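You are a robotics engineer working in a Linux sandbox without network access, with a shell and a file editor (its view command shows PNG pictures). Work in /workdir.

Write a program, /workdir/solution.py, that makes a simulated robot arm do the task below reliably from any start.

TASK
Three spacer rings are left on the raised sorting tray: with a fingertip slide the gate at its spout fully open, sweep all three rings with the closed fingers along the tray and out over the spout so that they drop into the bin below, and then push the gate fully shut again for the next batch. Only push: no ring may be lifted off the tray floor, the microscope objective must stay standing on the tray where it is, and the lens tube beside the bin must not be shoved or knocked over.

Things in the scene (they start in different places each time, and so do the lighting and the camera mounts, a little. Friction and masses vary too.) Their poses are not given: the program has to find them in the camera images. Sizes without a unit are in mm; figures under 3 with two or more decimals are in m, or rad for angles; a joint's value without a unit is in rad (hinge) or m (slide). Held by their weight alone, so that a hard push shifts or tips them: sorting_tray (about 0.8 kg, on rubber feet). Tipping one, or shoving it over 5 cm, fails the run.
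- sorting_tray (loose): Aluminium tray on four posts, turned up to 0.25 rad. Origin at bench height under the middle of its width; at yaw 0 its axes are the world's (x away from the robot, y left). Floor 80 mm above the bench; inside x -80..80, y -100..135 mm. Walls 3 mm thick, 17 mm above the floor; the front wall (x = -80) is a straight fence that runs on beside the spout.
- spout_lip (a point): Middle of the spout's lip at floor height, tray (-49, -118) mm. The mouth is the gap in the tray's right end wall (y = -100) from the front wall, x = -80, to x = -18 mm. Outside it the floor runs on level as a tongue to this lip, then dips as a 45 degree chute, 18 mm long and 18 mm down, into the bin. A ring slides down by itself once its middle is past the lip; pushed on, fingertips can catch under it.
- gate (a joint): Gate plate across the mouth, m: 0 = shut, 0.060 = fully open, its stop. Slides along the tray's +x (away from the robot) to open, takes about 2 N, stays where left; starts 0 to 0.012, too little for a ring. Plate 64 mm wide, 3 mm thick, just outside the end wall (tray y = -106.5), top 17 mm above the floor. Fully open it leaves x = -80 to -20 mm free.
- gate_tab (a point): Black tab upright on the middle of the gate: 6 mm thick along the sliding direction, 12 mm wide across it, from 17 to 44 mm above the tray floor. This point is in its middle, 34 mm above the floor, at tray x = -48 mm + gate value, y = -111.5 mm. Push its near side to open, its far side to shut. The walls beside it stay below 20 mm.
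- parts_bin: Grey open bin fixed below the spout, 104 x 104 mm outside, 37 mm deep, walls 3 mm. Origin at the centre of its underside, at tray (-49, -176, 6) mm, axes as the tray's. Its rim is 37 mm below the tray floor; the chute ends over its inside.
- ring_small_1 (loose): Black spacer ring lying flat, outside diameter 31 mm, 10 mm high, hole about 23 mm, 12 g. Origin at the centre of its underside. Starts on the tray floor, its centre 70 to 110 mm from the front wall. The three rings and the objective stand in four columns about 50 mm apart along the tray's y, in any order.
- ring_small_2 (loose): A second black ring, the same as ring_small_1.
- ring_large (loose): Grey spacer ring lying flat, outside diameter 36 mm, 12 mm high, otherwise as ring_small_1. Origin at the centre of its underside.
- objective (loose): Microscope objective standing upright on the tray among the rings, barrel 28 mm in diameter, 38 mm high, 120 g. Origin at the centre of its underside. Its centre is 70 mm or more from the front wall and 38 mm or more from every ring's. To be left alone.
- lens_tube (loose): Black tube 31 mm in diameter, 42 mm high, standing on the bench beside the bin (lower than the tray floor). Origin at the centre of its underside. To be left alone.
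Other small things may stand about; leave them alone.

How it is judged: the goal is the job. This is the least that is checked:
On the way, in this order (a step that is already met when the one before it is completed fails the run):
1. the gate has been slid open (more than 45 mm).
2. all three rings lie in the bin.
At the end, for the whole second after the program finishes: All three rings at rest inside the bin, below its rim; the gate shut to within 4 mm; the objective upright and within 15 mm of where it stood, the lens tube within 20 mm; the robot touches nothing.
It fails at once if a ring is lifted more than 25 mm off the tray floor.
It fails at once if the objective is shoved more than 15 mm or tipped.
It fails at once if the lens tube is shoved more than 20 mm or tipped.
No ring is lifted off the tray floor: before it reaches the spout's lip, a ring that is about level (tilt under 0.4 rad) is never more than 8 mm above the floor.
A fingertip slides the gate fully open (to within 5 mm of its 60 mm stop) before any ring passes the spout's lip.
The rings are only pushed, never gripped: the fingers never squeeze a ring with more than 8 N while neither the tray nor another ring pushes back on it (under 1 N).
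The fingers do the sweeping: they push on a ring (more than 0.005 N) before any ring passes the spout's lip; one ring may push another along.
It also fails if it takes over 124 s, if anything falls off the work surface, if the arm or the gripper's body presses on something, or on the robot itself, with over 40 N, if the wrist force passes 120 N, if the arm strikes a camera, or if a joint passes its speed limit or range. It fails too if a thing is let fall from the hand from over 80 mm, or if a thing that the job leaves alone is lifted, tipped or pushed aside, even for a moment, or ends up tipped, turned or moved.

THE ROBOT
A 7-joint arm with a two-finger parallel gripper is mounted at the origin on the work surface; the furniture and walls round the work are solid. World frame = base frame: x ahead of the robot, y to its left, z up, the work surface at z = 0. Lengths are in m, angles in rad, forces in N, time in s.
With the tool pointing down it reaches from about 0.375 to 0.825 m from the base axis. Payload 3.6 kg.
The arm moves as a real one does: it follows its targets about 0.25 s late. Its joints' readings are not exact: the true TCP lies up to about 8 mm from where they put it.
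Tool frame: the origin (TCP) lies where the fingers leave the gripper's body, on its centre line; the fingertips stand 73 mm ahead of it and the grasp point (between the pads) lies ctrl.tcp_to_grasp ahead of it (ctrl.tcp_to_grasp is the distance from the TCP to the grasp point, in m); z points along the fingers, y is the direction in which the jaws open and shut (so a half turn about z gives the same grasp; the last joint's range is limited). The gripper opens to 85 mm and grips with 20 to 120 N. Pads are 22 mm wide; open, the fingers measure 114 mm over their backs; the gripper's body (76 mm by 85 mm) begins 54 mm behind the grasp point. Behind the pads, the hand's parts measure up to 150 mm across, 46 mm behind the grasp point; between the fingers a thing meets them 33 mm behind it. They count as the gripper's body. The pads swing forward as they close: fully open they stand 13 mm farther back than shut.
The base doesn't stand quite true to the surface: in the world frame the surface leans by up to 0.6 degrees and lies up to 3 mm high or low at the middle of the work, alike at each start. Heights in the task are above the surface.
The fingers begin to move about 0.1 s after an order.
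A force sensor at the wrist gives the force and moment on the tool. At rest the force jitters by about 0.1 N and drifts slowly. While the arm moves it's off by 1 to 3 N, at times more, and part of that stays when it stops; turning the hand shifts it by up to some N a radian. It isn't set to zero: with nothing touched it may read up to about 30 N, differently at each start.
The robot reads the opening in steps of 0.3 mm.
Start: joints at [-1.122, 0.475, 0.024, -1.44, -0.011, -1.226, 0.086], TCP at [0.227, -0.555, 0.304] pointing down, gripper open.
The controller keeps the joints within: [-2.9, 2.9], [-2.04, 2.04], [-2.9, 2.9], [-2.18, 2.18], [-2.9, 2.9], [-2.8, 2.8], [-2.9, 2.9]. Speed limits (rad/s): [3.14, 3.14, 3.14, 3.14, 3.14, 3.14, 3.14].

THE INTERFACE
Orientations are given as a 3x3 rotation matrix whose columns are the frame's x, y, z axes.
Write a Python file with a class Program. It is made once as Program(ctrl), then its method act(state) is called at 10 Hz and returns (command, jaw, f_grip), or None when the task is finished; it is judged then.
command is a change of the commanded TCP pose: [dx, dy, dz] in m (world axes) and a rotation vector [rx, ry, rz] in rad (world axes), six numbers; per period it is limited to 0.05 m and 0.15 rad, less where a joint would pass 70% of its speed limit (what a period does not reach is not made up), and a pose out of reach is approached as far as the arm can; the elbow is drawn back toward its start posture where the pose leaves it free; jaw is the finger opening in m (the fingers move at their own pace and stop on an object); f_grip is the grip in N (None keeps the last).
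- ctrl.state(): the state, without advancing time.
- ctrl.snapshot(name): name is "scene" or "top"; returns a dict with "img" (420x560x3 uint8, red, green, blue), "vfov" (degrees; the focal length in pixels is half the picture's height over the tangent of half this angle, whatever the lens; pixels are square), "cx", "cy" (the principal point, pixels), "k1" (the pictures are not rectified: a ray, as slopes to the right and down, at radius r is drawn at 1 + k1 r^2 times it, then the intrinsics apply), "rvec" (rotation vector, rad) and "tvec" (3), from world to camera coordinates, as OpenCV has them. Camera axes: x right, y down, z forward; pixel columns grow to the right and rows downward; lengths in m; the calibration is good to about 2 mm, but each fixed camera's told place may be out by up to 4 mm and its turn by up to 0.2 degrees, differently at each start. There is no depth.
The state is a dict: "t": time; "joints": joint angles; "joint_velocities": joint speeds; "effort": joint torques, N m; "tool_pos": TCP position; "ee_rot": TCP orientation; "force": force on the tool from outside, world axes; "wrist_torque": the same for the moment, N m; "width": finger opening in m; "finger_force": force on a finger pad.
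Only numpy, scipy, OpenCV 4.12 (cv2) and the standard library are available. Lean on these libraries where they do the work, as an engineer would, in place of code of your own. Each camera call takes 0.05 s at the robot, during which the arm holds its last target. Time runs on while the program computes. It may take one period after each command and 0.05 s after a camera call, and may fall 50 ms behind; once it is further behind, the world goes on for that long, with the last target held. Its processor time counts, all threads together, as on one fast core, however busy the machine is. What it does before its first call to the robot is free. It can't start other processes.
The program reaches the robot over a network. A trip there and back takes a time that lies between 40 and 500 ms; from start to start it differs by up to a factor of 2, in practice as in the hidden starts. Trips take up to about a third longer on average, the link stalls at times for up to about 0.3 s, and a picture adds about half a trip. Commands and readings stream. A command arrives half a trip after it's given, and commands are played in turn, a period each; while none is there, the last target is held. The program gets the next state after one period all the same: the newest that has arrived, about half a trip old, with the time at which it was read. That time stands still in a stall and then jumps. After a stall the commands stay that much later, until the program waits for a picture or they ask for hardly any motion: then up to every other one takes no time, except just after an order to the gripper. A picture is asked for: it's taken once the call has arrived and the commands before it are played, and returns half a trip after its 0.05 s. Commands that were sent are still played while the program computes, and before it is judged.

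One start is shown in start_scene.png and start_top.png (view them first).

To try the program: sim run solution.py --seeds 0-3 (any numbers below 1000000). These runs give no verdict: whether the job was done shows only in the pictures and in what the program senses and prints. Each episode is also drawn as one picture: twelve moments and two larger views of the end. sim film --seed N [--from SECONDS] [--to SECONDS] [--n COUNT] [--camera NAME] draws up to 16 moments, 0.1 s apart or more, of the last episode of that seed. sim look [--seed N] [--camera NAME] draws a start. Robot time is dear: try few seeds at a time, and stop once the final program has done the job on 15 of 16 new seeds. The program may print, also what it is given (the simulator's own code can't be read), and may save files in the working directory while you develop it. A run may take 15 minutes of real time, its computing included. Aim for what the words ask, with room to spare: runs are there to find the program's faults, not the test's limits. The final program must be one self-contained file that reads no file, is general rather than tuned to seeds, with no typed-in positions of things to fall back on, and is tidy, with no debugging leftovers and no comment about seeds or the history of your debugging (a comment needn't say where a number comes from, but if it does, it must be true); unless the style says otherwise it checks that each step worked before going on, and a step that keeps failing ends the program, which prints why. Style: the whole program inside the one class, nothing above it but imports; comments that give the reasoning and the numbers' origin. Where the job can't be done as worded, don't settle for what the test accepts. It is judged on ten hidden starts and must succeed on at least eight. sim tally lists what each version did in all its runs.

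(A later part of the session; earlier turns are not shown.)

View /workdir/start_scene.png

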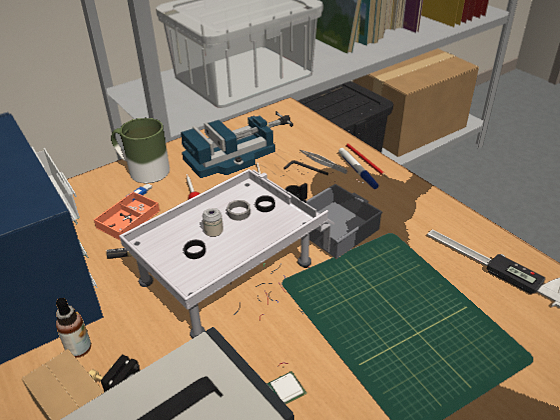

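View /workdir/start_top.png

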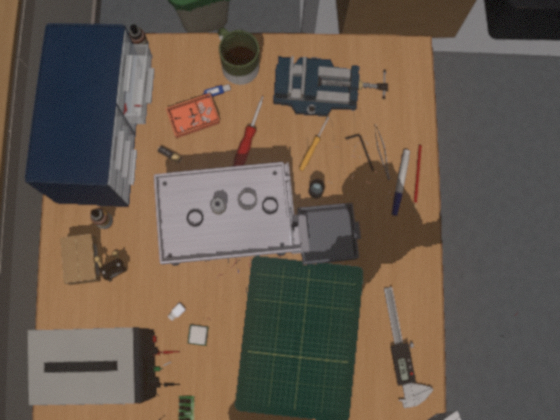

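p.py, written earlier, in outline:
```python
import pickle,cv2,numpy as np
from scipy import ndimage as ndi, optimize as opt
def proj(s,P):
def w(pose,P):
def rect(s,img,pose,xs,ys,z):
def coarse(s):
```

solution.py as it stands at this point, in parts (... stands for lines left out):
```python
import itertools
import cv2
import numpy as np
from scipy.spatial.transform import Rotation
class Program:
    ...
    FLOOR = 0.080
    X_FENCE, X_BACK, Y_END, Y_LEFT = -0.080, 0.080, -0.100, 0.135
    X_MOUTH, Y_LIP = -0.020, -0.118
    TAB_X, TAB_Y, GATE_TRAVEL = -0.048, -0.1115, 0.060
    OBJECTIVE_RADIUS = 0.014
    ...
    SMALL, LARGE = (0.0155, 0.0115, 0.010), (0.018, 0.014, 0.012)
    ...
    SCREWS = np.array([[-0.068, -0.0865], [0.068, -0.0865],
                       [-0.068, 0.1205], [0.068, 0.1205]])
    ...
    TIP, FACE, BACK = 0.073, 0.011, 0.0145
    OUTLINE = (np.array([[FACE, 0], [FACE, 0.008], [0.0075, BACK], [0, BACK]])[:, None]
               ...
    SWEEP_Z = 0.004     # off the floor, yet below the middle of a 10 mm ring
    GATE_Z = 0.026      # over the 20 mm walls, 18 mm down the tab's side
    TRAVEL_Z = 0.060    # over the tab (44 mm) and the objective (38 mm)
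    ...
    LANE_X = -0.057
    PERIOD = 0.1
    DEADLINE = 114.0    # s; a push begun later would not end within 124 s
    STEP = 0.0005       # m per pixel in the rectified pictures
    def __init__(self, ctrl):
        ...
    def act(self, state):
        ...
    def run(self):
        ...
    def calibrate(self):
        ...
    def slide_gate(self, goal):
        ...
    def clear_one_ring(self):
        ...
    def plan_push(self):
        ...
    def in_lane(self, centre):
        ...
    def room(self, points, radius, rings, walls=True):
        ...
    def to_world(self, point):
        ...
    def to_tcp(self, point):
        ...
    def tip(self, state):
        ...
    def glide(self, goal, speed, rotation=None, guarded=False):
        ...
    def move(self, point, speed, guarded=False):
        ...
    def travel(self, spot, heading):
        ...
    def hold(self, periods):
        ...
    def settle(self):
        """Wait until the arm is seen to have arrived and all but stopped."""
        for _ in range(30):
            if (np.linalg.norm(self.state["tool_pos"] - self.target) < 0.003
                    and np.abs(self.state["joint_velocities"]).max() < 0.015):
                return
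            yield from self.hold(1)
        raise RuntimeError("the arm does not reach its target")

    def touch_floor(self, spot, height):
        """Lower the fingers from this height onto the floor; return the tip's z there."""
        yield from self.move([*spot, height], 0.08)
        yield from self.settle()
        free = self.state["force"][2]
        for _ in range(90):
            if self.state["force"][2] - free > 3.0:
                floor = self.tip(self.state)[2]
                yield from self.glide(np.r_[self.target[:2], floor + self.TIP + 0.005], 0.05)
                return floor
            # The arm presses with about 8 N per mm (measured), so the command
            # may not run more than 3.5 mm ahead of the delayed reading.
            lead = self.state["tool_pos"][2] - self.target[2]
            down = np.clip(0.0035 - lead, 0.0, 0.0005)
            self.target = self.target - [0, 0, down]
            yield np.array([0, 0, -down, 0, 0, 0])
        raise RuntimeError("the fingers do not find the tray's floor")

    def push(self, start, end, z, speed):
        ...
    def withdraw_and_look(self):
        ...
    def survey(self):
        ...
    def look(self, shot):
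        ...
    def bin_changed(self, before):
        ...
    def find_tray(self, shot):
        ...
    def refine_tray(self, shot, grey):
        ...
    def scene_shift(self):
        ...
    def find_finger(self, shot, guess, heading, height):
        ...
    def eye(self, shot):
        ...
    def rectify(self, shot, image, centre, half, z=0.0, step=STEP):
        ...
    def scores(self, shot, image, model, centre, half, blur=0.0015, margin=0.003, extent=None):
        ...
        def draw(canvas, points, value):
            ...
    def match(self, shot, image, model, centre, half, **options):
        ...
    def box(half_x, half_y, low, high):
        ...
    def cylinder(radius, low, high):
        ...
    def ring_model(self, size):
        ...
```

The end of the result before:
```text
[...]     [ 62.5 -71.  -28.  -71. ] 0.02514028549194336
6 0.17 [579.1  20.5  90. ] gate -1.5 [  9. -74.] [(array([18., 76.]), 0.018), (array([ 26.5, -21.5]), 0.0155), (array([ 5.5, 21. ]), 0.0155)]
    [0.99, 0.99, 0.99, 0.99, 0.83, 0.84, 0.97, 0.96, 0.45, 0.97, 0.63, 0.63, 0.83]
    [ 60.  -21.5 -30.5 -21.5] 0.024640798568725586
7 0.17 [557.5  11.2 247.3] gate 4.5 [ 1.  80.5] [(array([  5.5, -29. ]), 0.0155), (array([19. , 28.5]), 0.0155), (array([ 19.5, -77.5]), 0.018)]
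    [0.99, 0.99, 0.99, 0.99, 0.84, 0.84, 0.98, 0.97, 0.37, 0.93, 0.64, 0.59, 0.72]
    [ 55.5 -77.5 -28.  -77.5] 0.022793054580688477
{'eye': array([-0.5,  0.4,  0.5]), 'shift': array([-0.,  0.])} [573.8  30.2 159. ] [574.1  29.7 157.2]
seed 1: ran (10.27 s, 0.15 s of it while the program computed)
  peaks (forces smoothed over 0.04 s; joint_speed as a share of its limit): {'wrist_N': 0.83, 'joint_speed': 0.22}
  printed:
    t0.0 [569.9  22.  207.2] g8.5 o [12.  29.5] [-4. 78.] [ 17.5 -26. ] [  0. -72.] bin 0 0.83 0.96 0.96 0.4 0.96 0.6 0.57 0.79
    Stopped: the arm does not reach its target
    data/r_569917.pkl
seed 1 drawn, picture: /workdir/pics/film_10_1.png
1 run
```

```bash
cd /workdir; cat > a3.py <<'E'
import pickle,sys,numpy as np
from scipy.spatial.transform import Rotation as R
np.set_printoptions(precision=1,suppress=True,linewidth=170)
log,pics,ev=pickle.load(open(sys.argv[1],'rb'));t0,t1,k=float(sys.argv[2]),float(sys.argv[3]),int(sys.argv[4])
for st,tg,pose,b,sl in log[::k]:
    if t0<=st['t']<=t1:
        r=R.from_euler('z',-pose[2])
        def T(p):
            q=r.apply(p-b-[pose[0],pose[1],.153]);return (q-r.apply(q[:2]@sl))*1e3
        print('%.2f'%st['t'],T(tg),T(st['tool_pos']),r.apply(st['force']-log[0][0]['force']),'%.3f'%np.abs(st['joint_velocities']).max())
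E
python3 a3.py data/r_569917.pkl 0 11 3
```

```text
0.00 [-451.9 -492.6  150.1] [-453.4 -494.8  150.5] [0. 0. 0.] 0.003
1.08 [-430.9 -461.7  145.5] [-453.4 -494.9  150.6] [ 0.1  0.2 -0. ] 0.005
1.41 [-389.8 -401.5  136.3] [-450.8 -488.1  150.7] [ 0.1 -0.2 -0.2] 0.200
1.70 [-334.7 -320.8  124.1] [-426.3 -454.2  145.3] [-0.8 -0.4 -0.4] 0.436
1.99 [-271.5 -228.3  110.1] [-384.3 -394.9  136.6] [ 0.1  0.6 -0. ] 0.539
2.31 [-206.4 -132.9   95.6] [-324.3 -309.3  123.8] [1.9 0.6 0.8] 0.505
2.61 [-145.2  -43.3   82. ] [-262.2 -219.4  110.1] [0.6 1.5 1.4] 0.604
2.91 [-94.1  31.5  70.7] [-198.3 -125.9   97.1] [0.4 0.9 0. ] 0.646
3.18 [-59.   82.9  62.9] [-145.9  -41.9   84.4] [ 0.4  2.1 -0.5] 0.563
3.51 [-46. 102.  60.] [-93.8  35.5  72.7] [-0.7  2.7  0.4] 0.416
3.79 [-46.  102.   47.8] [-63.   82.4  65.8] [1.  2.5 0.1] 0.281
4.10 [-46.  102.   25.2] [-49.1 100.1  60.2] [ 0.4  2.5 -0.4] 0.151
4.40 [-46. 102.  13.] [-45.6 101.8  47.1] [0.2 2.2 0.8] 0.173
4.70 [-46. 102.  13.] [-46.4 100.4  25.6] [ 0.2  1.7 -0.6] 0.157
5.00 [-46. 102.  13.] [-47.4 101.2  14.7] [-0.2  1.8  0.2] 0.123
5.29 [-46. 102.  13.] [-48.7 102.1  12.9] [-0.   2.3  0.2] 0.105
5.60 [-46. 102.  13.] [-47.1 104.3  13.2] [-0.1  2.6 -0.1] 0.099
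5.89 [-46. 102.  13.] [-47.1 102.3  13.3] [-0.1  2.4 -0.3] 0.090
6.21 [-46. 102.  13.] [-47.  102.2  13.4] [-0.1  2.5  0.2] 0.075
6.51 [-46. 102.  13.] [-47.  102.3  13.4] [0.  2.4 0.1] 0.067
6.78 [-46. 102.  13.] [-46.9 102.4  13.4] [-0.1  2.4  0. ] 0.063
7.10 [-46. 102.  13.] [-46.9 102.3  13.4] [-0.1  2.4 -0. ] 0.057
7.41 [-46. 102.  13.] [-47.  102.3  13.4] [-0.1  2.2  0.2] 0.048
7.71 [-46.  102.   22.4] [-47.1 102.3  13.4] [0.  2.5 0.2] 0.044
8.01 [-46. 102.  43.] [-47.1 102.3  14. ] [0.1 2.2 0.3] 0.038
8.31 [-46.  102.   63.6] [-47.3 102.3  22.5] [-0.1  2.6  0. ] 0.130
8.61 [-46. 102.  73.] [-47.  102.3  43.8] [ 0.2  2.9 -0.4] 0.167
```

```bash
cd /workdir; python3 - <<'E'
s=open('solution.py').read()
a=s.index("        for _ in range(30):\n");b=s.index("        raise RuntimeError(\"the arm does not reach")
s=s[:a]+'''        for _ in range(20):
            earlier = self.state
            yield from self.hold(2)
            place, elapsed = self.state["tool_pos"], self.state["t"] - earlier["t"]
            # In a stall no time elapses, and the test for 4 mm/s cannot pass.
            if (np.linalg.norm(place - self.target) < 0.004
                    and np.linalg.norm(place - earlier["tool_pos"]) < 0.004 * elapsed):
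                return
'''+s[b:]
s=s.replace('''                floor = self.tip(self.state)[2]
''','''                floor = self.tip(self.state)[2]
                # After this slow descent the reading shows what is really commanded.
                self.target[:2] = self.state["tool_pos"][:2]
''')
open('solution.py','w').write(s)
E
cat solution.py devtail.py > dev.py; sim run dev.py --seeds 1
```

```text
seed 1: ran (98.59 s, 1.23 s of it while the program computed)
  peaks (forces smoothed over 0.04 s; joint_speed as a share of its limit): {'wrist_N': 20.95, 'joint_speed': 0.35}
  printed:
    t0.0 [569.9  22.  207.2] g8.5 o [12.  29.5] [-4. 78.] [ 17.5 -26. ] [  0. -72.] bin 0 0.83 0.96 0.96 0.4 0.96 0.6 0.57 0.79
     t10.3 finger [-46. 102.] [-46. 107.] h6.0 0.89
     t16.8 finger [45. 91.] [48.  88.5] h5.4 0.88
     t23.4 finger [-46. -52.] [-43. -56.] h5.4 0.88
     bias [-0.  -7.3 -1.6] slope/100mm [-1.1 -0.7 -0.   1.8 -0.2 -0.6]
       push [ -60.5 -112.5] [  -1.3 -112.5]
    t30.8 [569.9  22.  208.3] g56.0 o [12.  29.5] [-4. 78.] [  0. -72.] [ 17.5 -26. ] bin 0.0 0.83 0.96 0.96 0.41 0.96 0.61 0.57 0.82
       push [ -13.  -112.5] [   2.7 -112.5]
    t36.4 [569.9  22.2 208.3] g59.5 o [12.  29.5] [-4.  77.5] [ 17.5 -26. ] [  0.  -72.5] bin 0.0 0.83 0.96 0.96 0.4 0.96 0.6 0.57 0.86
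       push [ 33.5 -72.5] [-30.5 -72.5]
    t44.0 [570.   22.1 208.6] g59.5 o [12.  29.5] [ 17.5 -26. ] [-4. 78.] [-59.5 -74. ] bin 0.0 0.83 0.96 0.93 0.41 0.96 0.62 0.6 0.86
       push [-58.2 -40.4] [-55.4 -96.4]
    t52.1 [570.   21.9 207.8] g59.5 o [12.  29.5] [ 17.5 -25.5] [-4. 78.] bin 775.0 0.83 0.95 0.4 0.38 0.96 0.61 0.35 0.86
       push [ 53.5 -25.5] [-28.  -25.5]
    t60.4 [569.9  22.1 207.8] g59.5 o [12.  29.5] [-4. 78.] [-60. -27.] bin 0.0 0.83 0.95 0.4 0.37 0.9 0.61 0.33 0.87
       push [-58.1   9.1] [-54.9 -93.9]
    t69.6 [570.   21.9 207.8] g59.5 o [12.  29.5] [-4. 78.] bin 1322.25 0.83 0.96 0.39 0.32 0.6 0.26 0.34 0.86
       push [29.5 78. ] [-30.5  78. ]
    t77.8 [569.9  22.1 207.8] g59.5 o [12.  29.5] [-59.  78.] bin 0.0 0.83 0.94 0.39 0.32 0.62 0.26 0.32 0.87
       push [-57.8 111.5] [-55.8 -96.5]
    t89.2 [570.   21.9 207.8] g59.5 o [12.  29.5] bin 1997.25 0.83 0.4 0.34 0.32 0.26 0.34 0.32 0.87
       push [  32.5 -112.5] [ -34.7 -112.5]
    t96.6 [567.9  21.9 194.3] g-2.0 o [12.  29.5] bin 158.25 0.82 0.4 0.35 0.34 0.45 0.3 0.32 0.8
    Done: three rings swept into the bin, gate shut.
    data/r_569917.pkl
seed 1 drawn, picture: /workdir/pics/film_11_1.png
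1 run
```

View /workdir/pics/film_11_1.png

```bash
cd /workdir; python3 a3.py data/r_569917.pkl 4 44 2;python3 a3.py data/r_569917.pkl 90 96 2
```

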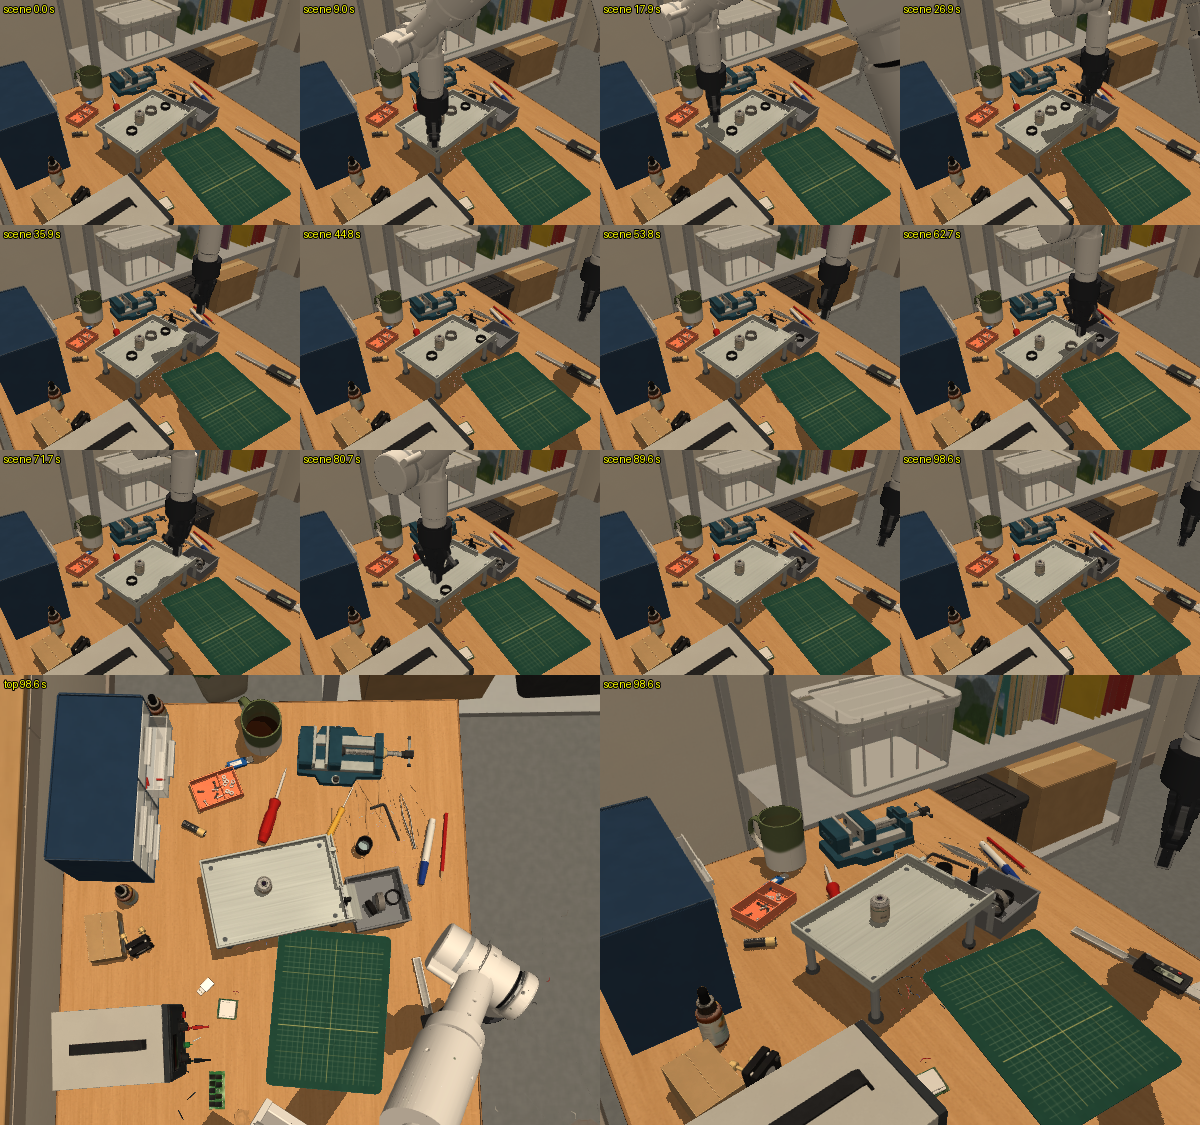

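```text
4.01 [-46.  102.   32.6] [-50.9  98.7  62. ] [ 0.1  3.1 -0.6] 0.163
4.21 [-46.  102.   18.9] [-48.2 101.1  56.6] [ 0.4  1.8 -0.2] 0.167
4.40 [-46. 102.  13.] [-45.6 101.8  47.1] [0.2 2.2 0.8] 0.173
4.61 [-46. 102.  13.] [-46.  101.1  31.9] [0.4 2.  0.5] 0.165
4.81 [-46. 102.  13.] [-46.7  99.2  19.8] [0.6 1.3 0.1] 0.153
5.00 [-46. 102.  13.] [-47.4 101.2  14.7] [-0.2  1.8  0.2] 0.123
5.20 [-46. 102.  13.] [-49.1 102.   12.7] [0.2 2.5 0.1] 0.109
5.41 [-46. 102.  12.] [-47.9 102.5  13.1] [0.  1.9 0.1] 0.092
5.60 [-46. 102.  11.] [-47.1 104.3  13.2] [-0.1  2.6 -0.1] 0.099
5.80 [-46. 102.  10.] [-47.1 103.3  13.1] [0.2 2.  0.1] 0.094
5.97 [-46. 102.   9.] [-47.1 102.   12.4] [-0.4  2.6  0.1] 0.082
6.21 [-46. 102.   8.] [-47.1 102.2  11.4] [-0.1  2.4  0.2] 0.076
6.39 [-46.  102.    7.1] [-47.1 102.3  10.4] [-0.4  2.5  0.2] 0.071
6.59 [-46.  102.    6.1] [-47.  102.3   9.5] [ 0.4  2.3 -0.1] 0.068
6.78 [-46.  102.    5.1] [-47.1 102.4   8.5] [0.2 2.2 0.1] 0.063
6.99 [-46.  102.    4.1] [-47.1 102.3   7.5] [0.7 2.4 0. ] 0.060
7.21 [-46.  102.    3.1] [-47.  102.3   6.5] [-0.   1.9  0.1] 0.055
7.41 [-46.  102.    2.1] [-47.  102.3   5.5] [-0.   1.8  0.4] 0.048
7.58 [-46.  102.    1.1] [-47.1 102.3   4.6] [-0.2  2.1  0.2] 0.048
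7.81 [-46.  102.    0.1] [-47.1 102.3   3.5] [0.5 2.2 0.3] 0.042
8.01 [-46.  102.   -0.9] [-47.1 102.3   2.5] [0.4 2.  0.4] 0.039
8.20 [-46.  102.   -1.9] [-47.1 102.3   1.5] [0.6 2.4 0.1] 0.036
8.41 [-46.  102.   -2.9] [-47.  102.3   0.5] [0.2 2.3 0.2] 0.036
8.61 [-46.  102.   -3.8] [-47.1 102.3  -0.5] [0.1 2.4 0.2] 0.034
8.81 [-46.  102.   -4.8] [-47.  102.3  -1.5] [0.3 2.5 0.2] 0.033
9.00 [-47.  102.3  -3.2] [-47.  102.3  -2.2] [-0.   2.6  4.3] 0.026
9.17 [-47.  102.3   2.8] [-47.  102.4  -2.3] [-2.8  2.4 12.4] 0.025
9.37 [-47.  102.3   2.8] [-47.  102.4  -2.3] [-4.8  2.6 20.4] 0.025
9.61 [-47.  102.3   2.8] [-47.  102.3  -2. ] [0.2 2.6 0.3] 0.033
9.79 [-47.  102.3   2.8] [-47.4 102.3  -0.5] [-0.2  1.9  0.4] 0.026
10.00 [-47.  102.3   2.8] [-47.2 102.3   2. ] [ 0.2  2.2 -0.4] 0.017
10.21 [-47.  102.3   2.8] [-47.1 102.3   2.9] [0.4 2.1 0.2] 0.020
10.82 [-47.4 107.8  19.3] [-47.8 109.8   6. ] [ 0.6  2.2 -0. ] 0.004
11.02 [-46.5 104.   45.7] [-47.8 109.8   6.1] [0.6 2.2 0. ] 0.010
11.18 [-46. 102.  60.] [-48.1 109.4   7.6] [ 0.2  2.3 -0.4] 0.106
11.41 [-0.5 96.5 60. ] [-47.1 107.8  26.6] [ 0.6  2.3 -1.1] 0.263
11.62 [45. 91. 60.] [-46.1 104.1  49.1] [-1.1  2.  -0.1] 0.199
11.82 [45.  91.  55.2] [-30.5 102.9  61.1] [-0.4  2.3  0.5] 0.492
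12.00 [45.  91.  43.5] [11.1 99.  63.7] [ 1.3  0.9 -0.4] 0.611
12.21 [45.  91.  28.8] [38.5 90.7 62.1] [0.9 2.7 0.9] 0.154
12.39 [45. 91. 15.] [43.1 91.  54.5] [ 0.4  1.6 -0.1] 0.086
12.61 [45.  91.   6.3] [46.6 91.2 43. ] [0.2 2.6 0.5] 0.110
12.78 [45. 91.  5.] [45.9 91.1 31.1] [-0.3  2.3  0.1] 0.135
13.02 [45. 91.  5.] [45.3 90.4 16. ] [-0.3  1.7  0.2] 0.106
13.22 [45. 91.  5.] [45.1 90.7  8.3] [0.5 1.9 0.6] 0.047
13.41 [45. 91.  5.] [45.1 90.9  6.1] [0.1 2.  0. ] 0.012
13.59 [45.  91.   4.5] [45.  91.   5.6] [0.5 2.  0.5] 0.006
13.79 [45.  91.   3.5] [45.  91.   5.4] [ 0.6  2.5 -0.2] 0.005
13.99 [45.  91.   2.5] [44.9 90.9  5.3] [0.7 2.3 0. ] 0.005
14.22 [45.  91.   1.5] [45.  91.   4.8] [ 0.5  2.3 -0.2] 0.011
14.41 [45.  91.   0.5] [45.2 91.   4. ] [ 0.2  2.6 -0.1] 0.011
14.62 [45.  91.  -0.4] [45.  91.   2.9] [ 0.1  2.5 -0.2] 0.009
14.82 [45.  91.  -1.4] [45.  91.   1.9] [ 0.1  2.  -0. ] 0.010
15.02 [45.  91.  -2.4] [45. 91.  1.] [0.  1.7 0.2] 0.009
15.22 [45.  91.  -3.4] [45.  91.   0.1] [-0.1  2.5  2. ] 0.007
15.42 [45.  91.   2.9] [45. 91. -0.] [0.1 2.5 8.1] 0.005
15.62 [45. 91.  5.] [45.1 91.1 -0.1] [-0.7  2.5 13.6] 0.004
15.77 [45. 91.  5.] [45.  91.1 -0.1] [-0.9  2.7 14.2] 0.003
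16.02 [45. 91.  5.] [44.9 91.1 -0. ] [4.  2.  6.2] 0.013
16.22 [45. 91.  5.] [42.8 90.8  0.3] [-0.3  2.   0.1] 0.023
16.41 [45. 91.  5.] [43.9 91.   3.2] [0.  2.  0.2] 0.015
16.61 [45. 91.  5.] [44.6 91.   4.8] [0.  2.3 0.1] 0.005
16.82 [46.2 91.3  9.1] [46.2 91.3  5.2] [-0.4  2.3  0.3] 0.002
17.43 [45.7 91.2 32.5] [46.3 91.3  5.4] [-0.1  2.4  0.3] 0.003
17.62 [45.1 91.  55.9] [46.2 91.3  6.2] [-0.3  2.6 -0. ] 0.030
17.84 [40.  83.1 60. ] [46.  91.2 14.9] [ 0.5  2.6 -0.3] 0.160
18.03 [ 9.2 34.7 60. ] [45.8 91.1 35.1] [ 0.5  2.7 -0.1] 0.230
18.24 [-28.  -23.7  60. ] [45.  91.1 53.8] [0.9 2.5 0.8] 0.084
18.44 [-46. -52.  60.] [35.2 78.3 60.2] [0.6 3.5 1.1] 0.266
18.63 [-46.  -52.   55.2] [ 7.5 29.8 61. ] [ 0.7  2.1 -0. ] 0.344
18.83 [-46.  -52.   43.5] [-25.2 -25.1  61.4] [-0.4  1.9  0.6] 0.326
19.00 [-46.  -52.   28.8] [-40.3 -44.8  60.4] [ 0.8  3.6 -0.4] 0.086
19.21 [-46. -52.  15.] [-44.8 -50.6  56.4] [ 0.1  1.9 -0. ] 0.103
19.44 [-46.  -52.    6.3] [-45.9 -52.4  43.7] [0.5 1.7 0.1] 0.154
19.63 [-46. -52.   5.] [-46.  -52.1  29.2] [ 0.1  2.  -0.1] 0.157
19.84 [-46. -52.   5.] [-46.  -52.   15.6] [ 0.4  1.6 -0.1] 0.117
20.04 [-46. -52.   5.] [-46.  -51.9   8.1] [-0.1  2.1  0. ] 0.048
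20.23 [-46. -52.   5.] [-46.  -51.7   5.9] [ 0.4  2.4 -0.2] 0.012
20.44 [-46.  -52.    4.5] [-46.  -51.9   5.5] [ 0.6  2.2 -0.3] 0.011
20.61 [-46.  -52.    3.5] [-46.  -51.9   5.3] [ 0.3  1.9 -0.1] 0.011
20.83 [-46.  -52.    2.5] [-46.1 -52.    5.1] [0.2 1.4 0.2] 0.010
21.02 [-46.  -52.    1.5] [-46.  -52.    4.7] [0.4 1.7 0.1] 0.009
21.23 [-46.  -52.    0.8] [-45.9 -52.    4.3] [ 0.4  1.6 -0.2] 0.011
21.43 [-46.  -52.   -0.2] [-46.  -52.    3.1] [0.2 2.1 0.4] 0.013
21.62 [-46.  -52.   -1.2] [-46.  -52.    2.1] [0.3 2.2 0.3] 0.011
21.83 [-46.  -52.   -2.2] [-46.  -52.    1.2] [0.6 2.2 0.7] 0.010
22.04 [-46.  -52.    3.8] [-46.  -52.    0.9] [-1.8  3.6  9.3] 0.004
22.24 [-46.  -52.    5.9] [-46.  -52.    0.7] [-4.3  4.  17.6] 0.005
22.43 [-46.  -52.    5.9] [-46.  -52.    0.7] [-5.8  4.4 20.3] 0.008
22.59 [-46.  -52.    5.9] [-46.  -52.    0.8] [0.5 2.1 9.2] 0.009
22.83 [-46.  -52.    5.9] [-47.6 -51.8   2.2] [0.5 1.9 0.1] 0.031
23.04 [-46.  -52.    5.9] [-46.6 -51.9   5. ] [0.1 2.5 0.1] 0.017
23.24 [-46.  -52.    5.9] [-46.2 -52.    5.9] [0.5 2.  0.2] 0.007
23.42 [-44.8 -53.1   9.1] [-44.8 -53.1   5.3] [0.6 2.1 0.3] 0.003
24.07 [-45.3 -52.6  32.5] [-44.6 -53.2   5.5] [0.8 2.1 0. ] 0.003
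24.24 [-45.9 -52.1  55.9] [-44.9 -53.1   5.9] [0.5 1.9 0.1] 0.033
24.48 [-46.5 -54.1  60. ] [-45.1 -53.   18.4] [ 0.9  2.  -0.7] 0.207
24.64 [-49.8 -67.7  60. ] [-45.3 -53.1  36.4] [ 0.6  2.2 -0.5] 0.234
24.86 [-54.5 -87.3  60. ] [-45.7 -52.7  54.3] [0.7 1.6 0.8] 0.111
25.05 [ -58.7 -104.9   60. ] [-46.4 -54.8  59.3] [ 0.   2.3 -0.1] 0.348
25.27 [ -60.5 -112.5   60. ] [-48.7 -66.1  63.2] [1.  1.7 0.5] 0.615
25.47 [ -60.5 -112.5   60. ] [-52.7 -83.7  63.6] [0.3 1.5 0.3] 0.680
25.67 [ -60.5 -112.5   54.7] [ -57.3 -101.7   63.5] [ 1.5  1.3 -0.1] 0.437
25.86 [ -60.5 -112.5   43. ] [ -59.4 -109.5   63. ] [ 0.9  1.7 -0. ] 0.142
26.07 [ -60.5 -112.5   31.3] [ -60.3 -112.2   61.1] [1.  1.2 0.1] 0.048
26.27 [ -60.5 -112.5   26. ] [ -59.  -112.9   55. ] [1.2 0.8 0.2] 0.096
26.46 [ -58.9 -112.5   26. ] [ -60.  -112.7   43.9] [0.9 1.7 0. ] 0.131
26.68 [ -54.4 -112.5   26. ] [ -60.4 -112.6   32.5] [0.6 1.1 0.1] 0.089
26.80 [ -47.7 -112.5   26. ] [ -60.4 -112.5   28.9] [0.4 1.1 0.3] 0.042
27.07 [ -39.7 -112.5   26. ] [ -59.3 -112.2   26. ] [0.9 1.3 0.4] 0.041
27.27 [ -30.9 -112.5   26. ] [ -55.8 -112.    25.7] [ 0.7  1.5 -0.1] 0.074
27.48 [ -22.2 -112.5   26. ] [ -48.2 -112.3   26.2] [ 0.6  1.3 -0. ] 0.087
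27.68 [ -14.1 -112.5   26. ] [ -40.5 -112.3   26.1] [-0.5  1.2  0.5] 0.101
27.88 [  -7.5 -112.5   26. ] [ -31.6 -112.4   26.1] [-1.1  2.  -1.3] 0.107
28.06 [  -3.  -112.5   26. ] [ -23.6 -112.4   26.2] [-0.8  1.9 -1.6] 0.107
28.27 [  -1.3 -112.5   26. ] [ -15.2 -112.4   26.3] [-1.   1.5 -1.2] 0.096
28.44 [  -1.3 -112.5   26. ] [  -9.2 -112.5   26.3] [-0.8  1.6 -1.5] 0.076
28.68 [  -2.6 -112.5   26. ] [  -3.8 -112.5   26.4] [-0.8  1.7 -1.7] 0.037
28.85 [  -6.3 -112.5   26. ] [  -2.  -112.5   26.4] [-0.7  1.9 -1.7] 0.024
29.07 [  -6.3 -112.5   43. ] [  -1.4 -112.5   26.4] [-0.2  2.4 -0.5] 0.019
29.25 [  -6.3 -112.5   60. ] [  -1.3 -112.7   26.2] [0.4 2.2 0.5] 0.038
29.48 [ -25.6 -123.1   61.5] [  -4.1 -113.    27.8] [ 0.8  1.9 -0.3] 0.089
29.66 [ -73.9 -149.6   65.2] [  -8.2 -111.9   40.7] [ 1.3  1.7 -0.6] 0.173
29.83 [-136.5 -184.    70. ] [  -7.1 -112.8   54.5] [1.1 1.6 0.4] 0.087
30.07 [-199.2 -218.4   74.8] [ -27.  -122.    62.4] [2.2 1.  0.6] 0.459
30.27 [-247.5 -244.9   78.5] [ -71.1 -148.1   66.8] [1.3 1.6 0.1] 0.781
30.48 [-266.8 -255.5   79.9] [-129.9 -182.7   71.9] [1.9 1.2 0.7] 0.975
30.67 [-266.8 -255.5   79.9] [-188.9 -216.8   76.4] [0.3 2.8 0.4] 0.941
31.43 [-244.9 -242.8   78.2] [-266.6 -255.    80.5] [0.7 1.5 0.4] 0.008
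31.62 [-190.7 -212.3   74. ] [-266.9 -255.    80.4] [0.4 1.8 0.1] 0.002
31.81 [-122.8 -174.2   68.6] [-264.1 -252.9   80.4] [-0.4  1.3 -0. ] 0.223
32.02 [ -59.4 -138.6   63.6] [-237.5 -237.5   78.7] [-0.6  1.2 -0.2] 0.747
32.22 [ -18.9 -115.8   60.5] [-184.3 -209.9   75. ] [-0.7  0.9 -0. ] 1.027
32.42 [ -13.  -112.5   60. ] [-117.2 -173.3   70. ] [ 0.9  2.6 -1.2] 0.988
32.62 [ -13.  -112.5   58.5] [ -57.6 -138.5   65.5] [ 1.3  1.5 -0.5] 0.711
32.81 [ -13.  -112.5   49.2] [ -25.4 -117.1   62.6] [2.  2.3 0.2] 0.302
33.02 [ -13.  -112.5   36.8] [ -15.2 -112.2   61.2] [0.4 1.4 0.6] 0.059
33.20 [ -13.  -112.5   27.5] [ -14.  -112.2   58. ] [0.6 1.3 0.6] 0.044
33.42 [ -11.9 -112.5   26. ] [ -11.9 -113.8   49. ] [ 0.5  1.9 -0.3] 0.112
33.62 [  -5.2 -112.5   26. ] [ -13.6 -115.5   37. ] [0.7 0.9 0.2] 0.108
33.83 [   1.5 -112.5   26. ] [ -13.5 -114.4   29.1] [0.9 1.5 0.1] 0.040
34.00 [   2.7 -112.5   26. ] [ -12.5 -112.7   26. ] [0.8 0.7 0. ] 0.040
34.23 [   2.7 -112.5   26. ] [  -5.2 -112.2   25.9] [0.3 1.3 0.2] 0.096
34.41 [  -1.  -112.5   26. ] [  -0.4 -112.3   26.1] [-1.5  2.1  0.8] 0.048
34.62 [  -2.3 -112.5   31.3] [   1.9 -112.2   26.1] [-1.1  1.  -0.1] 0.011
34.83 [  -2.3 -112.5   54.7] [   1.9 -112.2   26.1] [-2.1  0.3 -0.6] 0.003
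35.02 [  -7.5 -115.3   60.4] [   1.2 -112.    25.3] [0.7 1.1 0. ] 0.034
35.21 [ -43.7 -134.8   63.1] [  -1.7 -112.    33.1] [ 1.2  1.  -0.9] 0.180
35.42 [-101.9 -166.2   67.5] [  -2.9 -112.2   52.1] [1.8 1.7 1.2] 0.085
35.61 [-167.5 -201.5   72.4] [  -8.7 -114.2   60.6] [1.6 0.8 0.8] 0.286
35.82 [-225.7 -232.9   76.8] [ -44.9 -134.8   64.8] [ 1.8  1.4 -0. ] 0.669
36.01 [-261.8 -252.4   79.6] [ -97.  -165.    69.4] [-0.   1.5 -0.1] 0.903
36.23 [-267.  -255.2   79.9] [-164.4 -203.3   74.8] [ 0.6  1.5 -0.9] 0.986
36.42 [-262.7 -252.8   79.7] [-223.3 -235.3   79. ] [ 1.  -0.1  0.3] 0.785
37.17 [-231.6 -233.9   77.6] [-266.7 -255.3   80.4] [0.9 1.6 0.4] 0.005
37.39 [-179.4 -202.1   74.1] [-266.4 -255.    80.4] [ 0.6  2.2 -0. ] 0.107
37.58 [-116.8 -164.    70. ] [-256.7 -247.2   80.1] [0.1 1.9 0.7] 0.347
37.78 [ -54.1 -125.8   65.8] [-225.1 -229.3   78.3] [0.3 2.  0.1] 0.738
37.99 [ -2.  -94.1  62.4] [-171.5 -198.4   75. ] [ 0.1  1.7 -0.8] 0.928
38.17 [ 29.1 -75.2  60.3] [-115.6 -165.3   71.5] [0.4 1.5 0.9] 0.933
38.38 [ 33.5 -72.5  60. ] [ -52.9 -127.2   67.5] [1.3 1.2 0.7] 0.779
38.59 [ 33.5 -72.5  58.9] [ -0.6 -91.7  64. ] [ 2.   1.6 -0.1] 0.503
38.77 [ 33.5 -72.5  51.3] [ 24.  -75.2  62.1] [1.4 2.2 0.7] 0.199
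38.92 [ 33.5 -72.5  38.9] [ 30.5 -72.3  61.3] [0.8 1.5 0.1] 0.072
39.19 [ 33.5 -72.5  25.1] [ 32.8 -72.9  57.9] [0.9 1.7 0.5] 0.047
39.39 [ 33.5 -72.5  12.8] [ 34.2 -75.3  54.2] [0.4 1.7 0.7] 0.055
39.58 [ 33.5 -72.5   5.1] [ 33.4 -75.4  46.9] [0.8 1.6 0. ] 0.105
39.77 [ 32.7 -72.5   4. ] [ 33.6 -73.2  34.5] [0.6 1.8 1. ] 0.132
39.99 [ 26.8 -72.5   4. ] [ 33.7 -72.2  20.4] [0.6 1.2 0.1] 0.123
40.19 [ 16.9 -72.5   4. ] [ 33.7 -71.9  10.4] [0.7 1.6 0.1] 0.076
40.39 [  4.7 -72.5   4. ] [ 33.3 -71.8   5.7] [0.9 1.8 0.7] 0.030
40.59 [ -8.  -72.5   4. ] [ 29.7 -72.3   2.5] [1.  1.3 0. ] 0.080
40.79 [-19.3 -72.5   4. ] [ 22.2 -72.1   2.4] [1.5 2.  0.1] 0.133
40.99 [-27.4 -72.5   4. ] [ 11.8 -71.9   3.9] [1.1 1.5 0.6] 0.164
41.17 [-30.5 -72.5   4. ] [  0.6 -71.9   4.4] [1.4 1.2 0.1] 0.169
41.39 [-30.5 -72.5   4. ] [-12.4 -72.3   4.5] [0.4 1.6 0.6] 0.151
41.59 [-29.2 -72.5   4. ] [-22.2 -72.5   4.5] [0.6 1.1 0.2] 0.109
41.76 [-25.5 -72.5   4. ] [-27.5 -72.5   4.5] [0.7 1.2 0.7] 0.059
41.98 [-25.5 -72.5  15.1] [-30.  -72.7   4.4] [1.  1.5 0.5] 0.008
42.19 [-25.5 -72.5  38. ] [-30.1 -72.8   4.4] [0.8 1.4 0.2] 0.009
42.37 [-25.5 -72.5  56.9] [-28.  -73.3   6.7] [0.9 1.4 0.4] 0.049
42.54 [-30.3 -76.1  60.4] [-27.  -72.9  10.9] [0.8 2.  0.2] 0.155
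42.79 [ -63.3 -101.    63.1] [-25.6 -72.7  35.6] [ 0.9  1.  -0.3] 0.221
42.99 [-116.4 -141.2   67.5] [-25.6 -72.8  53. ] [0.5 0.6 0.5] 0.108
43.19 [-176.2 -186.5   72.4] [-29.6 -73.5  61. ] [ 2.9  5.3 -0.3] 0.308
43.38 [-229.3 -226.7   76.8] [-58.5 -96.8  64.5] [0.6 2.  1. ] 0.676
43.58 [-262.3 -251.6   79.6] [-104.  -133.8   68.8] [0.3 2.  0.6] 0.958
43.77 [-267.  -255.2   79.9] [-157.9 -176.4   73.5] [0.1 2.  1.7] 1.057
43.98 [-265.2 -252.9   79.7] [-218.3 -222.7   78.3] [0.1 1.4 0.3] 0.875
90.03 [-199.3 -222.9   75.4] [-266.8 -255.1   80.4] [0.8 1.8 0.6] 0.004
90.24 [-134.5 -192.    71.1] [-262.5 -252.2   79.9] [0.1 1.2 0.3] 0.281
90.42 [ -66.3 -159.6   66.6] [-241.3 -240.6   79.4] [0.6 1.  0.1] 0.595
90.62 [  -8.  -131.8   62.7] [-191.5 -218.5   76.6] [-0.2  1.7 -0.7] 0.877
90.84 [  27.4 -114.9   60.3] [-123.  -187.3   72.4] [0.6 0.9 0.2] 0.936
91.04 [  32.5 -112.5   60. ] [ -58.1 -156.8   68.2] [ 0.5  2.8 -0.5] 0.800
91.24 [  32.5 -112.5   58.5] [  -4.1 -127.1   64.5] [0.7 1.9 0.3] 0.539
91.42 [  32.5 -112.5   49.2] [  21.8 -113.5   62.4] [1.  2.4 1. ] 0.233
91.62 [  32.5 -112.5   36.8] [  30.6 -110.4   61.2] [1.3 1.9 0.1] 0.076
91.84 [  32.5 -112.5   27.5] [  32.9 -112.2   57.4] [0.9 1.2 0.9] 0.089
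92.04 [  32.1 -112.5   26. ] [  32.6 -114.8   47.3] [0.4 1.8 0.4] 0.119
92.24 [  29.3 -112.5   26. ] [  31.9 -115.1   35.7] [0.5 1.6 0.2] 0.103
92.42 [  24.3 -112.5   26. ] [  32.2 -113.2   29. ] [1.2 2.  0.2] 0.049
92.64 [  17.6 -112.5   26. ] [  31.1 -112.5   25.6] [0.7 1.5 0.3] 0.047
92.84 [   9.6 -112.5   26. ] [  28.3 -112.3   24.1] [ 2.5  0.9 -0.7] 0.072
93.02 [   1.1 -112.5   26. ] [  23.9 -112.3   25.1] [ 2.9  1.3 -1. ] 0.093
93.24 [  -7.7 -112.5   26. ] [  16.5 -112.3   26.1] [ 2.2  1.2 -1.5] 0.112
93.44 [ -16.  -112.5   26. ] [   8.6 -112.3   26.4] [ 2.   1.  -1.6] 0.125
93.63 [ -23.4 -112.5   26. ] [   0.4 -112.3   26.4] [ 2.4  1.5 -1.2] 0.125
93.83 [ -29.3 -112.5   26. ] [  -8.1 -112.3   26.5] [ 2.8  1.2 -0.9] 0.121
94.04 [ -33.3 -112.5   26. ] [ -16.6 -112.2   26.4] [ 2.2  0.9 -0.9] 0.108
94.23 [ -34.7 -112.5   26. ] [ -23.5 -112.2   26.5] [ 2.5  1.6 -1.2] 0.094
94.44 [ -34.7 -112.5   26. ] [ -29.3 -112.2   26.5] [ 2.2  1.4 -0.9] 0.068
94.61 [ -33.4 -112.5   26. ] [ -32.2 -111.9   26.5] [ 2.9  1.1 -1.4] 0.039
94.84 [ -29.7 -112.5   26. ] [ -33.8 -111.4   26.5] [ 3.1  0.9 -1.2] 0.017
95.03 [ -29.7 -112.5   43. ] [ -34.  -111.4   26.5] [ 3.1  1.1 -0.5] 0.018
95.20 [ -29.7 -112.5   60. ] [ -34.  -111.6   26.3] [2.1 1.7 1.2] 0.021
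95.40 [ -50.4 -125.    61.7] [ -32.1 -112.8   28.8] [0.8 1.2 0.3] 0.090
95.63 [-101.  -155.4   66. ] [ -31.5 -116.1   45. ] [0.2 0.6 0.6] 0.183
95.84 [-164.4 -193.6   71.3] [ -32.1 -114.    58.5] [1.1 0.5 0.3] 0.193
95.99 [-223.6 -229.3   76.3] [ -49.  -122.9   62.4] [1.8 1.2 0.1] 0.505
```

```bash
cd /workdir; cat > a4.py <<'E'
import pickle,sys,numpy as np,cv2
from solution import Program
from scipy.spatial.transform import Rotation as R
from p import proj
rows=[]
for f in sys.argv[1:]:
    log,pics,ev=pickle.load(open(f,'rb'));p=Program(None);O=[]
    for i,pose,guess,h,height in ev[:3]:
        k=pics[i][1];p.pose=pose;seen=p.find_finger(k,guess,h,height)
        u=proj(k,p.to_world([*seen,height]));x,y=int(u[0])-20,int(u[1])-28
        im=cv2.resize(k['img'][y:y+40,x:x+40,::-1],None,fx=9,fy=9,interpolation=cv2.INTER_CUBIC)
        for bx,col in[(p.box(.011,.008,0,.0375),(0,0,255)),(p.box(.0075,.0145,.006,.0375),(0,255,0))]:
            q=((proj(k,p.to_world(R.from_euler('z',h).apply(bx)+[*seen,height]))-[x,y]+.5)*9).astype(int)
            cv2.polylines(im,[cv2.convexHull(q.astype('i4'))],True,col,1)
        O.append(im)
    p.pose=log[-1][2];k=pics[-1][1]
    O.append(cv2.resize(p.rectify(k,k['img'],[-.049,-.165],.07,z=-.06)[...,::-1],(360,360)))
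    rows.append(np.hstack(O))
cv2.imwrite('T.png',np.vstack(rows))
E
python3 a4.py data/r_569917.pkl; sim film --seed 1 --from 65.8 --to 67.3 --n 16 --camera scene; sim look --camera x
```

View /workdir/T.png

```text
picture: /workdir/pics/part_0_1.png
refused: cameras: scene, top
```

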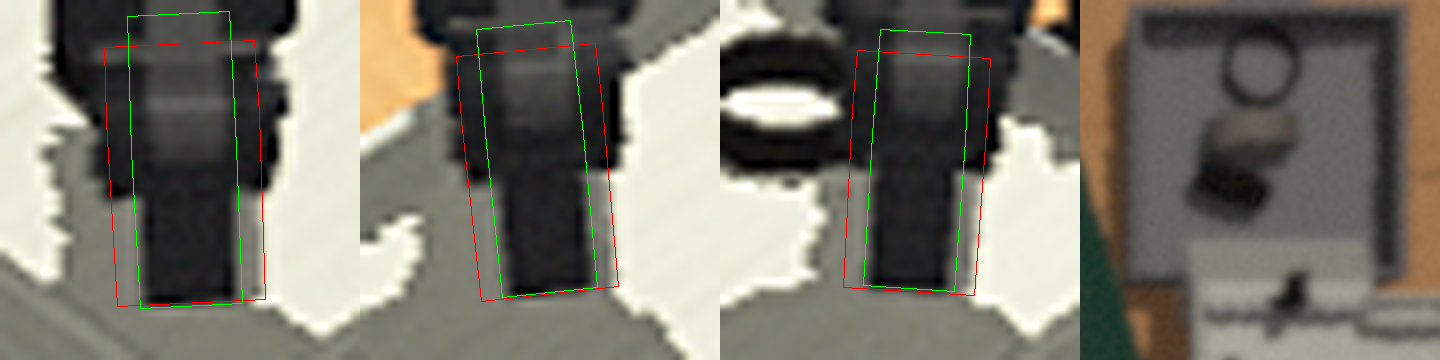

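View /workdir/pics/part_0_1.png

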